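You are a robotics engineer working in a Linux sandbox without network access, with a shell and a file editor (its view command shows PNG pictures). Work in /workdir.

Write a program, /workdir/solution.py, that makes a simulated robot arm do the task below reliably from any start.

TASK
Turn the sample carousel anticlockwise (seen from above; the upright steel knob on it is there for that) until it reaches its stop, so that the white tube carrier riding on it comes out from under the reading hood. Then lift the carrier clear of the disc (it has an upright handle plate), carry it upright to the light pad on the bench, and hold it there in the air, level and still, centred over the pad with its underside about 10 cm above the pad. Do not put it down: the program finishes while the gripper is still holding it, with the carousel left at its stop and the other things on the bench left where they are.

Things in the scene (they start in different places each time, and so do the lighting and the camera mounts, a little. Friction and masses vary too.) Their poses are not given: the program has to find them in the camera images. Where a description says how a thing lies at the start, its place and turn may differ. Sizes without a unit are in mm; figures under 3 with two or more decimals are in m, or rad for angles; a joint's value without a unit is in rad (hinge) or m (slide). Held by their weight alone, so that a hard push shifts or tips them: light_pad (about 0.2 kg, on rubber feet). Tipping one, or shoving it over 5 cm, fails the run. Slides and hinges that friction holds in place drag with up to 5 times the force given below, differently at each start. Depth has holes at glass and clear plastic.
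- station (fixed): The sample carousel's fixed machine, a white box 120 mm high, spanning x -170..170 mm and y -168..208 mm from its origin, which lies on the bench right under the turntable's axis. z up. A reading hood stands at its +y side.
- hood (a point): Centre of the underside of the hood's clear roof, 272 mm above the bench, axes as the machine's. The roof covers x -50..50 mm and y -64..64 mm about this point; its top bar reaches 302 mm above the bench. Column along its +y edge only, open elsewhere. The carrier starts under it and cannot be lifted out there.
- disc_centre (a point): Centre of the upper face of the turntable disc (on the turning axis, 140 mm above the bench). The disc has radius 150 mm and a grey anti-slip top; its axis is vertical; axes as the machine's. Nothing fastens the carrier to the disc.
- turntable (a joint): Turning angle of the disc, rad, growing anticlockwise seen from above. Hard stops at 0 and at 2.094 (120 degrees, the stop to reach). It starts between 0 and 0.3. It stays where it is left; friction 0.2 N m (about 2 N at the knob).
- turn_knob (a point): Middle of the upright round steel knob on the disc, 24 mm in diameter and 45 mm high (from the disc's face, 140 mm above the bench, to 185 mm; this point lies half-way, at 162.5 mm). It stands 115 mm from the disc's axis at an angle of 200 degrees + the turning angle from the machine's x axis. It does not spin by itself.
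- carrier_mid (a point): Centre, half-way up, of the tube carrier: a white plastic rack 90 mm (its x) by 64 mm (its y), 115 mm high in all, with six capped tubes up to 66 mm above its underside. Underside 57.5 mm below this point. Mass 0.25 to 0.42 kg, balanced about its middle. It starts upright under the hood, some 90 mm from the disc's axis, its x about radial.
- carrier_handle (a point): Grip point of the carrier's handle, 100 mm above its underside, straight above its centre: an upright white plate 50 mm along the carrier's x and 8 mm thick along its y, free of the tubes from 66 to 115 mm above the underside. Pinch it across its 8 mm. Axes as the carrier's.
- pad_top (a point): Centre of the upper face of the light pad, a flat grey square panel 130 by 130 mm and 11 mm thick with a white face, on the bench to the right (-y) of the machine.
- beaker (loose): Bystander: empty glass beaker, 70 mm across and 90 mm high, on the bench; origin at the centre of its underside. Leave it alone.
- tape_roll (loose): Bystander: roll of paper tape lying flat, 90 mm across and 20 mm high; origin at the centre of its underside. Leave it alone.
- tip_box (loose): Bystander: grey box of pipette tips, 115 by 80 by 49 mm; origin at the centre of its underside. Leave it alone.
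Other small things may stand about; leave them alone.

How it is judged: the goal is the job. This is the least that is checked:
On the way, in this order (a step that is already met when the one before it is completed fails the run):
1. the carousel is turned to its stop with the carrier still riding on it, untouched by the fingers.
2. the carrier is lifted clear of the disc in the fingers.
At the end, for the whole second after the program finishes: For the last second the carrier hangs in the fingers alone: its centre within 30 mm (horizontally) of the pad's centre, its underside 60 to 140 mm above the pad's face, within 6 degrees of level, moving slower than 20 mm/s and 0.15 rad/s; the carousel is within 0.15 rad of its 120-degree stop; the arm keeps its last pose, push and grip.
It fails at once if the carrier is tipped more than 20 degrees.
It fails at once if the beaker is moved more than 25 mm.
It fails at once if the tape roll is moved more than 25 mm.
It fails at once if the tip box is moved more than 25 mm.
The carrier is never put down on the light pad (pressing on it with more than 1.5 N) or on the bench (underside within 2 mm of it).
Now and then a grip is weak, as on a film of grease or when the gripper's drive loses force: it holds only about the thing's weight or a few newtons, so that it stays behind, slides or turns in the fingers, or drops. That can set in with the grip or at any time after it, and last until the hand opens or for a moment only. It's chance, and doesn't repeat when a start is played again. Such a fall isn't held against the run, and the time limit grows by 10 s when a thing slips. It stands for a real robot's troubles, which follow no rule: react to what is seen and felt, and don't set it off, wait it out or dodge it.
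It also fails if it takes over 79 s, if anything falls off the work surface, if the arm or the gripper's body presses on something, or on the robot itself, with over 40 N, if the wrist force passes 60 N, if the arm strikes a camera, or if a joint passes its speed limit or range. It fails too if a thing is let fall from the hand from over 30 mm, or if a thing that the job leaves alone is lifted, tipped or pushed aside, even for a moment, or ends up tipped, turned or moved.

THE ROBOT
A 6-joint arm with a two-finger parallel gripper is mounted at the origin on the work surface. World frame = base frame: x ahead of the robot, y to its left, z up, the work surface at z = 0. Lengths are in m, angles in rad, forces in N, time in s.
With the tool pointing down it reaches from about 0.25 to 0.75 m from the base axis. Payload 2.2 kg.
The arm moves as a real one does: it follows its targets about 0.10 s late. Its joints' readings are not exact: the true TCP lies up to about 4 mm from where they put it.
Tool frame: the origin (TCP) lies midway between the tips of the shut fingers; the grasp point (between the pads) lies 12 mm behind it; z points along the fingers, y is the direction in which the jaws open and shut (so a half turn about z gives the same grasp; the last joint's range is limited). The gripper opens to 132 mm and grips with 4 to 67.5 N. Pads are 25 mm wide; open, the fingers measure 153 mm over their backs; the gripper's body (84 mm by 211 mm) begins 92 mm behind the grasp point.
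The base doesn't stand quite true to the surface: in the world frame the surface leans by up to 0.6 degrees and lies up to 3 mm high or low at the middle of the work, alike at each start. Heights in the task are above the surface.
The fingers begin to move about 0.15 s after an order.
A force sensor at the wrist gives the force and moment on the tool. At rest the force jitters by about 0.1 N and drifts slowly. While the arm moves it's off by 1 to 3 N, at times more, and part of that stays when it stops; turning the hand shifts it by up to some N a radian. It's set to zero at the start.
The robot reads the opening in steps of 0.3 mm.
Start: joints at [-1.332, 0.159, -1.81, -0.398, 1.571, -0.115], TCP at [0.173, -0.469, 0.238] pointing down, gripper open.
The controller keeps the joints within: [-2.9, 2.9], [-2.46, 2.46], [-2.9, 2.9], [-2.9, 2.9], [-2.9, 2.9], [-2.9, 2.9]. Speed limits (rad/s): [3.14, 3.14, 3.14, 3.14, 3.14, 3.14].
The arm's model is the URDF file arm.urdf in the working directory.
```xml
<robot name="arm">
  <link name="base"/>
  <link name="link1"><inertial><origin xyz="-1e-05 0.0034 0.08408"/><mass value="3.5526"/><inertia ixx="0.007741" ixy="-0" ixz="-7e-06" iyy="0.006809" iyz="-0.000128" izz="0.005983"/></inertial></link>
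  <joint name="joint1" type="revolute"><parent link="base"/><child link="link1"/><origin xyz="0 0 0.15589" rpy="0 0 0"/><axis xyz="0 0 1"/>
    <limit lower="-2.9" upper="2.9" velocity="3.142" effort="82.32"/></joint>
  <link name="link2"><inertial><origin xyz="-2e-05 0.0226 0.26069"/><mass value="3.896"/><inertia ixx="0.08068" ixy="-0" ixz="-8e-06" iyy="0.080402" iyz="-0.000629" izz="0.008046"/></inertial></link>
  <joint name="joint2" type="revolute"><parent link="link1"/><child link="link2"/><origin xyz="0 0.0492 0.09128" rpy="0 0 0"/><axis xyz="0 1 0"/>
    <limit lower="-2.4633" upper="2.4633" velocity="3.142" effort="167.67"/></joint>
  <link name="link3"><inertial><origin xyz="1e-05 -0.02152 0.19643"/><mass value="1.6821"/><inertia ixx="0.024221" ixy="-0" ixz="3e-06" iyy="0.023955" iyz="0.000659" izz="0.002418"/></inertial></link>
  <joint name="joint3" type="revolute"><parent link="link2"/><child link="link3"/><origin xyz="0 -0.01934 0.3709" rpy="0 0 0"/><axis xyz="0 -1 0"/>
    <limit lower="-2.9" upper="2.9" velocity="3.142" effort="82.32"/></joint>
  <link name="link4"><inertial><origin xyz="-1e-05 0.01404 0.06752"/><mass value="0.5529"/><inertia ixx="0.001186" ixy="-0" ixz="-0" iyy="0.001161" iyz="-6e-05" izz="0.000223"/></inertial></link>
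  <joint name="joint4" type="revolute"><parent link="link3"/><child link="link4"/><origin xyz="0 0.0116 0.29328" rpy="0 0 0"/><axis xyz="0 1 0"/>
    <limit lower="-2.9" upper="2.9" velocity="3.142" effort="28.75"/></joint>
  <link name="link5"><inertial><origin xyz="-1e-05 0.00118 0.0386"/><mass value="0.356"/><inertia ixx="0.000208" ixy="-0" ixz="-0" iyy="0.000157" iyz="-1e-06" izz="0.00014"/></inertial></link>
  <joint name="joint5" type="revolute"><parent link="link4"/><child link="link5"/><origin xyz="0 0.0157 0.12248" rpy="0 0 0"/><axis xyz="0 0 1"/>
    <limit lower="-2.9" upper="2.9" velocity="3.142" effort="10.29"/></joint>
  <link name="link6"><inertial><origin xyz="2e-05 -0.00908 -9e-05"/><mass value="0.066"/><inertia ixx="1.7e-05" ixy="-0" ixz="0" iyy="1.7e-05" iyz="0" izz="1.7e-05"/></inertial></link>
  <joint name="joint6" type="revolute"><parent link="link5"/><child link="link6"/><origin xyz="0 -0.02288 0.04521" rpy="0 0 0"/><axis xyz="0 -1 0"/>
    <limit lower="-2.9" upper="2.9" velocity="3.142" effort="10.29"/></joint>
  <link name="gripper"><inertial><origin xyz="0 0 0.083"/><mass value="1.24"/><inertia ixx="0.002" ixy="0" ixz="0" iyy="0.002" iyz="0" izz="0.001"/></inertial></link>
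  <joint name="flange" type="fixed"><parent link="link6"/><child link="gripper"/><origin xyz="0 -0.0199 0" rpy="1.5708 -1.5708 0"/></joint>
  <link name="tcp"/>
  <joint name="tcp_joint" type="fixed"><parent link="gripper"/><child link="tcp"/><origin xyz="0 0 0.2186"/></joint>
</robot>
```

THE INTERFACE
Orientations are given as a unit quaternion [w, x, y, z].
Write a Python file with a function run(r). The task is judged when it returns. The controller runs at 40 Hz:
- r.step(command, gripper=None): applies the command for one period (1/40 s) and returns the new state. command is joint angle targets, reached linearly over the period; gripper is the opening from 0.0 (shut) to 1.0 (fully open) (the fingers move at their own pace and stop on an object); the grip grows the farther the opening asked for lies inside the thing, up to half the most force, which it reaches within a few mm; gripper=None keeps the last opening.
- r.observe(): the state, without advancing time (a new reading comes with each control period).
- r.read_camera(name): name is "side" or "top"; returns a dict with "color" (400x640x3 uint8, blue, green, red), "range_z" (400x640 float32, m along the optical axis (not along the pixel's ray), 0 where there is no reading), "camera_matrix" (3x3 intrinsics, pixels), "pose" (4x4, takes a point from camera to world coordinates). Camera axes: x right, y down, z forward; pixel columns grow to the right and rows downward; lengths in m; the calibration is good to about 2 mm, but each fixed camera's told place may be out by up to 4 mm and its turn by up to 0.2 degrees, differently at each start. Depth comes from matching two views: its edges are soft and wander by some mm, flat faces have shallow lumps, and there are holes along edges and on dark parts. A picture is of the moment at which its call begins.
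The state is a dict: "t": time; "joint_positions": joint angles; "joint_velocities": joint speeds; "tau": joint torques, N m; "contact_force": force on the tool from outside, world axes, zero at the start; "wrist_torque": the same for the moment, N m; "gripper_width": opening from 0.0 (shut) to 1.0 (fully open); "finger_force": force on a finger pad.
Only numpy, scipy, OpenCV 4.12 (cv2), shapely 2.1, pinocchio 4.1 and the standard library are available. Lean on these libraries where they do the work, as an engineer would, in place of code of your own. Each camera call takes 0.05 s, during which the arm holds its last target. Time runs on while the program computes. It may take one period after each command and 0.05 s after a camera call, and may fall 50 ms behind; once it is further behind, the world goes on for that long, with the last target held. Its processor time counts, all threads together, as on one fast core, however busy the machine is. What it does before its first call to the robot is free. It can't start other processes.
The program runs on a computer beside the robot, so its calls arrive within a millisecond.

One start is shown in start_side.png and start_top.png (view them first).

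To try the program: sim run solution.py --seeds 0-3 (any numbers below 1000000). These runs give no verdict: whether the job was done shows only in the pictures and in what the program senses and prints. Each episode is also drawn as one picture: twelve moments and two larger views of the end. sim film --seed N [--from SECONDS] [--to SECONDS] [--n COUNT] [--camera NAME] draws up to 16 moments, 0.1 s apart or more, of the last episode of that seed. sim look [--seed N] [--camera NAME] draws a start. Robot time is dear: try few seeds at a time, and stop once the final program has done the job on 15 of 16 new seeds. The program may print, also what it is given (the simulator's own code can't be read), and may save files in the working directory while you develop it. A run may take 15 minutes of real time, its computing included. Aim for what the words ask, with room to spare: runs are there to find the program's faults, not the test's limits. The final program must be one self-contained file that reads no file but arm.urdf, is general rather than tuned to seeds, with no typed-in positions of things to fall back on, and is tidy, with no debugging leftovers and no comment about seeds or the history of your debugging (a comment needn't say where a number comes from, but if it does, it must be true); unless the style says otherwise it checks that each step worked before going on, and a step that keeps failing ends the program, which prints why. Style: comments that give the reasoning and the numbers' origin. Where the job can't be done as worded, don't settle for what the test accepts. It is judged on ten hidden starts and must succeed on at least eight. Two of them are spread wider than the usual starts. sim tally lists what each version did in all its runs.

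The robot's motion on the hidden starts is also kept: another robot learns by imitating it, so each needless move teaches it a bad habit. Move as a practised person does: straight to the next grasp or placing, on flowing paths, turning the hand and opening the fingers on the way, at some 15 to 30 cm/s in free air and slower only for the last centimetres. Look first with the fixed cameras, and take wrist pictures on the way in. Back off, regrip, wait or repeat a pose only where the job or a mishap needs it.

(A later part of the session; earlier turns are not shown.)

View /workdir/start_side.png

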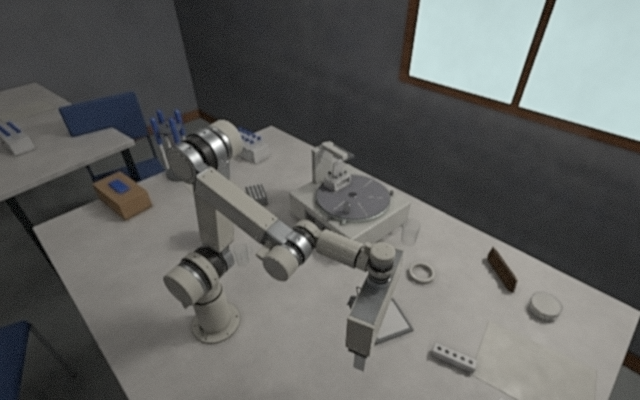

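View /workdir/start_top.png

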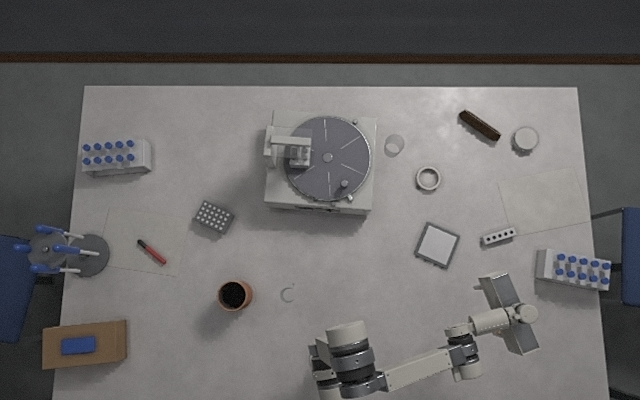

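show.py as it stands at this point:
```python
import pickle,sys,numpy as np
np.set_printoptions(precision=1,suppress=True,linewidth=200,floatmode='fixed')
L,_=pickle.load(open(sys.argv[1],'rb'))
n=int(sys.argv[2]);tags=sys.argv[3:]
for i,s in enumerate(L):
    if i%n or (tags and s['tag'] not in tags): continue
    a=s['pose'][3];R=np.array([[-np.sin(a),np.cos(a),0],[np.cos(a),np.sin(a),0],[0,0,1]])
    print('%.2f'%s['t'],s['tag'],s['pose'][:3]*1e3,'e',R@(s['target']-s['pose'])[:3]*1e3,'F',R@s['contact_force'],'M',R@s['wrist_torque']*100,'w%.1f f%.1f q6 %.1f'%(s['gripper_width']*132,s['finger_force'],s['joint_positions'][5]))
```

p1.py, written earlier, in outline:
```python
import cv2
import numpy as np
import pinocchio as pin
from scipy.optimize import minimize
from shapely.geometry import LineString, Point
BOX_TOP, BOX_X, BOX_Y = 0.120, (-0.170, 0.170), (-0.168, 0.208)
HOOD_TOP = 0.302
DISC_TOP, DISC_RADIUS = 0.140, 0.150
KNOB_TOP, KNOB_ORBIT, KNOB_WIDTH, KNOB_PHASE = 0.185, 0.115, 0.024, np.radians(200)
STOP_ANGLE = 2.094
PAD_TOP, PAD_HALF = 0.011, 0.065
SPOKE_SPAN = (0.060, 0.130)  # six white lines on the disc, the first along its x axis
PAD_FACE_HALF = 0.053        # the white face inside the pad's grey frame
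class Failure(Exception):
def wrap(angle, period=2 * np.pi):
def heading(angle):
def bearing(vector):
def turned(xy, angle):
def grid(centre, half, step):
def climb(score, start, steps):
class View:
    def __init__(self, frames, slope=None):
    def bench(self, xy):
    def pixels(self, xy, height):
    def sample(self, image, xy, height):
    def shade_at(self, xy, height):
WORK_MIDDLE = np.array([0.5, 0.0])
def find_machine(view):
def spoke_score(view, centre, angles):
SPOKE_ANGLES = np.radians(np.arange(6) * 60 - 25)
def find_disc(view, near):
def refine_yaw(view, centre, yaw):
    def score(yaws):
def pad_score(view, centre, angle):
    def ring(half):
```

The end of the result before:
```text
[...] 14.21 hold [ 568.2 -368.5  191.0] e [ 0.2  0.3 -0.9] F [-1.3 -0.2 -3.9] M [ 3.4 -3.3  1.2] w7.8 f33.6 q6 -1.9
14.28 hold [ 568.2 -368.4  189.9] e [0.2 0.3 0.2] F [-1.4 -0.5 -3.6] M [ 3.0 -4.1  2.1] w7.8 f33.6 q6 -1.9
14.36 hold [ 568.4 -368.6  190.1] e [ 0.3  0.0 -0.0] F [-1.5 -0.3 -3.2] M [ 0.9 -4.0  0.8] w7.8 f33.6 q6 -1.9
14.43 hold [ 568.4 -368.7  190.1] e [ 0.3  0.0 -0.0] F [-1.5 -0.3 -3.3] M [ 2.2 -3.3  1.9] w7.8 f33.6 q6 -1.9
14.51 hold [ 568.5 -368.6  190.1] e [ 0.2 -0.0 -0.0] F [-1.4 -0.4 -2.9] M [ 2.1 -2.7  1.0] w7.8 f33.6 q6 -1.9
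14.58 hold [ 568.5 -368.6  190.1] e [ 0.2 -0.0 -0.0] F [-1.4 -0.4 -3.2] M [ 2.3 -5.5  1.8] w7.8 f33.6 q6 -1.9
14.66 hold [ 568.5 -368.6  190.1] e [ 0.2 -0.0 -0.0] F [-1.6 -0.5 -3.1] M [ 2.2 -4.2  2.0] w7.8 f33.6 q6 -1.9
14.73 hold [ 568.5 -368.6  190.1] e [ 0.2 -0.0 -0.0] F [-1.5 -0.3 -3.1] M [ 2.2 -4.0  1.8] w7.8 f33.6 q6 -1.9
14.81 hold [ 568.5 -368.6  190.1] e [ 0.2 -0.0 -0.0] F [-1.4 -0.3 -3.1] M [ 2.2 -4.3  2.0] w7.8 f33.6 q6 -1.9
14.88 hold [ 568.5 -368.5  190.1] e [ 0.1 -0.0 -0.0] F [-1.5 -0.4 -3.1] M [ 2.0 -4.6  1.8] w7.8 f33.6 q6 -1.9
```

View /workdir/pics/film_10_1.png

```bash
cd /workdir; python3 show.py data/r2329966.pkl 4 close turn stop pinch hold| cut -c1-140; cat > v4.py <<'E'
from p1 import *
import pickle
rows=[]
for k in('2480590','2329966'):
    L,P=pickle.load(open(f'data/r{k}.pkl','rb'))
    for j in(2,3):
        row=[]
        for i in(2,3,4,5):
            f=P[i][j];v=View([f]);c=P[max(i,3)][1]
            u,w=v.pixels(c[:2],c[2]-.02).astype(int)
            sl=np.s_[w-40:w+40,u-40:u+40]
            row.append(cv2.resize(f['color'][sl],None,fx=4,fy=4,interpolation=cv2.INTER_CUBIC))
            if i in(2,5):
                h=cv2.applyColorMap(np.clip(np.nan_to_num(v.height[sl]-c[2]+.1)/.16*255,0,255).astype('u1'),cv2.COLORMAP_TURBO);h[np.isnan(v.height[sl])]=255
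                row.append(cv2.resize(h,None,fx=4,fy=4,interpolation=0))
        rows.append(np.hstack(row))
cv2.imwrite('pics/z.png',np.vstack(rows))
E
python3 v4.py
```

View /workdir/pics/z.png

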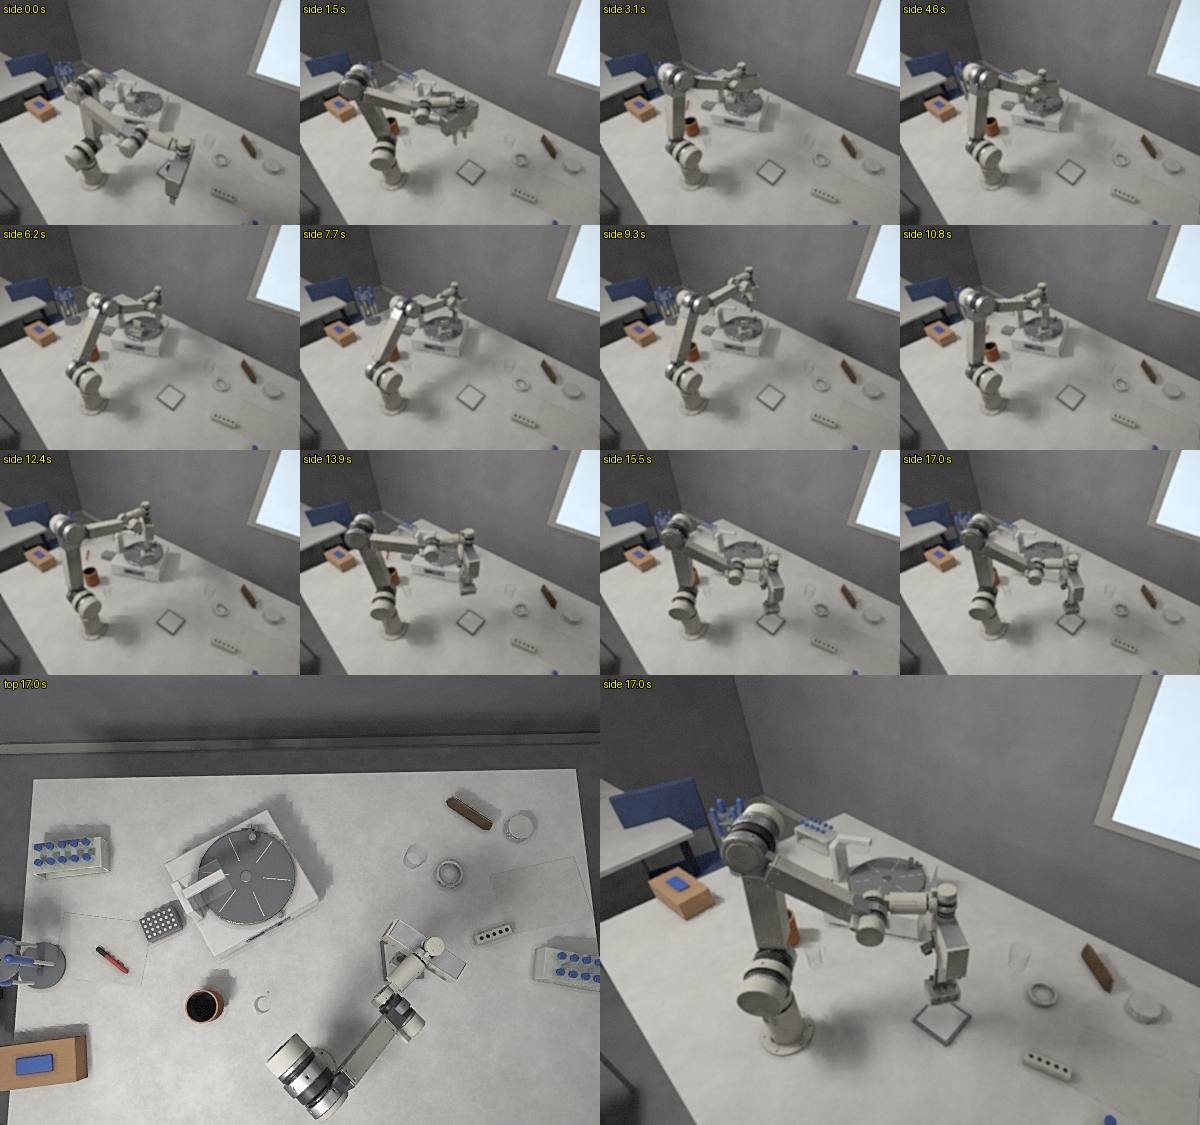

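```text
3.74 close [531.8 107.2 158.0] e [ 0.2  0.2 -0.6] F [0.1 0.3 0.0] M [-1.4 -0.8 -0.7] w60.0 f0.0 q6 2.3
3.84 close [531.8 107.3 158.0] e [ 0.3  0.1 -0.6] F [ 0.2  0.4 -0.1] M [-1.9 -0.5 -1.4] w53.8 f0.0 q6 2.3
3.94 close [532.5 106.2 158.1] e [-0.2  1.2 -0.7] F [ 3.0 -7.9 -2.4] M [179.1  59.8  -0.9] w29.4 f4.0 q6 2.3
4.04 close [532.5 106.3 158.0] e [ 0.0  0.8 -0.6] F [ 5.1 -3.5  1.2] M [ 82.3 110.6  -6.0] w22.4 f33.8 q6 2.3
4.14 close [532.5 106.3 158.0] e [ 0.2  0.7 -0.6] F [ 5.2 -3.6  1.3] M [ 79.8 112.0  -7.1] w22.4 f33.8 q6 2.3
4.24 close [532.5 106.3 158.0] e [ 0.5  0.5 -0.6] F [ 5.2 -3.6  1.3] M [ 79.6 113.0  -7.5] w22.4 f33.8 q6 2.3
4.34 close [532.5 106.3 158.0] e [ 0.7  0.3 -0.6] F [ 5.2 -3.6  1.2] M [ 79.2 112.8  -7.3] w22.4 f33.8 q6 2.3
4.44 close [532.5 106.3 158.0] e [ 1.0  0.2 -0.6] F [ 5.3 -3.6  1.3] M [ 79.4 112.7  -8.7] w22.4 f33.8 q6 2.3
4.54 close [532.5 106.3 158.0] e [ 1.2 -0.0 -0.6] F [ 5.3 -3.5  1.2] M [ 79.5 113.2  -7.4] w22.4 f33.8 q6 2.3
4.64 close [532.5 106.3 158.0] e [ 1.4 -0.2 -0.6] F [ 5.3 -3.6  1.3] M [ 79.3 112.4  -7.4] w22.4 f33.8 q6 2.3
4.84 turn [532.5 106.3 158.0] e [ 1.6 -2.3 -0.6] F [ 5.5 -3.0  1.7] M [ 65.2 119.1 -26.6] w22.4 f33.8 q6 2.3
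4.94 turn [533.0 105.9 157.9] e [ 1.8 -7.3 -0.5] F [ 6.7  5.3 16.1] M [-106.8  156.8  -62.8] w22.4 f33.8 q6 2.3
5.04 turn [537.1 102.6 157.9] e [  1.8 -11.0  -0.5] F [13.0  6.8 16.3] M [-131.1  292.7  -56.9] w22.4 f33.8 q6 2.2
5.14 turn [544.8  97.2 157.8] e [  1.4 -14.1  -0.4] F [14.8  7.5 17.0] M [-164.0  329.8  -46.4] w22.4 f33.8 q6 2.1
5.24 turn [555.9  90.8 157.8] e [  0.9 -14.9  -0.4] F [14.9  9.2 15.7] M [-194.4  356.8  -27.6] w22.4 f33.7 q6 2.0
5.34 turn [569.0  85.3 157.8] e [  0.4 -14.5  -0.4] F [16.6 10.9 16.0] M [-218.4  356.1   -8.9] w22.4 f33.7 q6 1.9
5.44 turn [582.6  81.6 157.9] e [  0.1 -14.2  -0.5] F [15.0 11.2 14.8] M [-236.0  339.7    4.2] w22.4 f33.8 q6 1.7
5.54 turn [596.5  79.5 157.9] e [ -0.2 -13.9  -0.5] F [14.4 11.3 14.7] M [-245.6  319.3   13.5] w22.4 f33.8 q6 1.6
5.64 turn [610.6  79.3 158.0] e [ -0.6 -13.8  -0.6] F [13.1 11.7 12.7] M [-252.8  298.1   20.3] w22.4 f33.8 q6 1.5
5.74 turn [624.5  80.8 158.1] e [ -1.1 -13.6  -0.7] F [ 1.9 12.6 13.0] M [-251.7   61.2   28.1] w22.4 f33.8 q6 1.4
5.84 turn [637.9  83.9 158.2] e [ -1.8 -13.7  -0.8] F [ 0.1 12.0 13.1] M [-243.2    3.7   29.8] w22.4 f33.8 q6 1.3
5.94 turn [650.8  88.8 158.3] e [ -2.4 -14.0  -0.9] F [-0.0 13.1 12.7] M [-253.9    5.6   36.9] w22.4 f33.8 q6 1.1
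6.04 turn [662.9  95.1 158.4] e [ -3.0 -14.3  -1.0] F [ 0.4 13.3 13.4] M [-256.7   -1.2   40.4] w22.4 f33.8 q6 1.0
6.14 turn [674.1 102.9 158.5] e [ -3.4 -14.8  -1.1] F [-0.7 12.4 13.1] M [-258.8  -11.1   43.1] w22.4 f33.9 q6 0.9
6.24 turn [684.3 112.0 158.7] e [ -3.9 -15.3  -1.3] F [ 1.5  8.8 10.5] M [-187.4   54.5    1.2] w22.4 f33.8 q6 0.8
6.34 turn [693.6 122.3 158.8] e [ -4.3 -15.4  -1.4] F [0.5 9.7 9.2] M [-183.7   34.5    2.0] w22.4 f33.8 q6 0.7
6.44 turn [701.2 133.4 158.9] e [ -4.3 -13.9  -1.5] F [1.3 8.6 9.9] M [-184.8   30.6    8.1] w22.4 f33.8 q6 0.6
6.54 turn [706.4 143.4 159.0] e [ -4.1 -11.4  -1.6] F [0.7 8.5 9.9] M [-182.6   32.7   12.4] w22.4 f33.8 q6 0.5
6.64 turn [709.6 151.0 159.1] e [-3.9 -8.9 -1.7] F [0.9 9.3 9.9] M [-182.7   32.6   17.9] w22.4 f33.8 q6 0.5
6.74 turn [711.3 155.9 159.2] e [-3.7 -6.2 -1.8] F [ 1.6  9.1 10.0] M [-176.7   39.4   18.6] w22.4 f33.8 q6 0.4
6.84 turn [712.1 158.3 159.2] e [-3.7 -5.5 -1.8] F [1.6 7.9 8.7] M [-162.4   48.1    9.4] w22.4 f33.8 q6 0.4
6.94 turn [712.5 159.9 159.2] e [-3.7 -5.6 -1.8] F [1.6 7.9 9.2] M [-157.9   48.0    7.5] w22.4 f33.8 q6 0.4
7.04 turn [713.0 161.5 159.2] e [-3.6 -5.8 -1.9] F [1.7 8.1 9.0] M [-159.8   42.6    8.9] w22.4 f33.8 q6 0.4
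7.14 turn [713.4 163.1 159.3] e [-3.6 -5.9 -1.9] F [1.2 8.2 9.3] M [-163.6   38.1   10.9] w22.4 f33.8 q6 0.4
7.24 turn [713.8 164.8 159.3] e [-3.6 -6.0 -1.9] F [1.2 8.8 9.0] M [-166.1   37.3   12.7] w22.4 f33.8 q6 0.4
7.34 turn [714.2 166.4 159.3] e [-3.6 -6.1 -1.9] F [0.9 8.7 9.4] M [-167.6   35.0   13.1] w22.4 f33.8 q6 0.4
7.44 turn [714.4 167.5 159.3] e [-3.5 -6.7 -1.9] F [-2.3 12.8 12.4] M [-258.2  -36.0  -12.5] w22.4 f33.9 q6 0.3
7.54 stop [714.4 167.5 159.3] e [-3.6 -8.1 -1.9] F [-6.9 16.6 14.6] M [-338.1 -134.0  -40.1] w22.4 f33.9 q6 0.3
7.64 stop [714.4 167.4 159.2] e [-3.5 -8.2 -1.8] F [-8.3 17.6 15.2] M [-362.0 -167.5  -43.3] w22.4 f33.9 q6 0.3
7.74 stop [714.4 167.4 159.2] e [-3.5 -8.1 -1.8] F [-8.0 17.4 15.2] M [-361.2 -163.8  -42.8] w22.4 f33.9 q6 0.3
10.54 pinch [547.4 119.6 224.7] e [-0.2  0.3 -0.3] F [ 0.1 -0.2  0.1] M [-0.3  1.7  1.0] w54.9 f0.0 q6 0.7
10.64 pinch [547.4 119.6 224.7] e [-0.3  0.3 -0.3] F [ 0.1 -0.4  0.0] M [ 2.0 -0.2  2.0] w54.9 f0.0 q6 0.7
10.74 pinch [547.3 119.5 224.5] e [-0.2  0.2 -0.2] F [ 0.1 -0.6 -0.0] M [1.8 0.3 1.1] w37.6 f0.0 q6 0.7
10.84 pinch [547.0 119.4 224.2] e [-0.0 -0.1  0.2] F [-1.7 -0.2  1.9] M [-36.3 -20.0  -3.3] w10.9 f1.7 q6 0.7
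10.94 pinch [547.0 119.5 224.2] e [ 0.0 -0.0  0.2] F [ 0.2 -0.6 -0.8] M [9.8 3.9 1.4] w7.8 f33.7 q6 0.7
11.04 pinch [547.0 119.5 224.2] e [ 0.0 -0.0  0.2] F [ 0.1 -0.3 -0.8] M [9.4 2.4 2.0] w7.8 f33.7 q6 0.7
11.14 pinch [547.0 119.5 224.2] e [ 0.0 -0.0  0.2] F [ 0.1 -0.5 -0.8] M [7.9 2.2 1.2] w7.8 f33.7 q6 0.7
11.24 pinch [547.0 119.4 224.2] e [ 0.0 -0.1  0.2] F [ 0.0 -0.5 -0.9] M [7.6 2.0 1.0] w7.8 f33.7 q6 0.7
11.34 pinch [547.0 119.5 224.2] e [ 0.0 -0.1  0.2] F [ 0.1 -0.3 -0.9] M [7.8 2.3 1.8] w7.8 f33.7 q6 0.7
14.84 hold [ 341.9 -292.3  193.8] e [-0.0 -0.7 -4.3] F [-0.2 -0.7 -3.9] M [ 2.9 -3.7  0.7] w7.8 f33.7 q6 -0.2
14.94 hold [ 341.5 -291.9  189.9] e [ 0.6 -0.5 -0.4] F [-0.4 -0.2 -4.4] M [ 2.4 -5.0  0.6] w7.8 f33.7 q6 -0.2
15.04 hold [ 341.8 -292.3  190.0] e [ 0.0 -0.6 -0.4] F [ 0.1 -0.4 -3.5] M [ 2.0 -0.8  0.4] w7.8 f33.7 q6 -0.2
15.14 hold [ 341.9 -292.4  190.0] e [-0.1 -0.7 -0.5] F [ 0.0 -0.3 -3.6] M [ 2.6 -1.9  0.0] w7.8 f33.7 q6 -0.2
15.24 hold [ 341.9 -292.4  190.0] e [-0.1 -0.7 -0.5] F [ 0.0 -0.4 -3.6] M [ 1.9 -1.4  0.9] w7.8 f33.7 q6 -0.2
15.34 hold [ 342.0 -292.4  190.1] e [-0.2 -0.7 -0.6] F [ 0.1 -0.4 -3.7] M [ 2.2 -1.7  0.3] w7.8 f33.7 q6 -0.2
15.44 hold [ 342.0 -292.5  190.0] e [-0.2 -0.7 -0.5] F [ 0.2 -0.4 -3.1] M [2.8 0.4 0.8] w7.8 f33.7 q6 -0.2
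15.54 hold [ 342.0 -292.4  189.6] e [-0.1 -0.7 -0.1] F [ 0.0 -0.3 -3.8] M [ 2.9 -2.2  0.6] w7.8 f33.7 q6 -0.2
```

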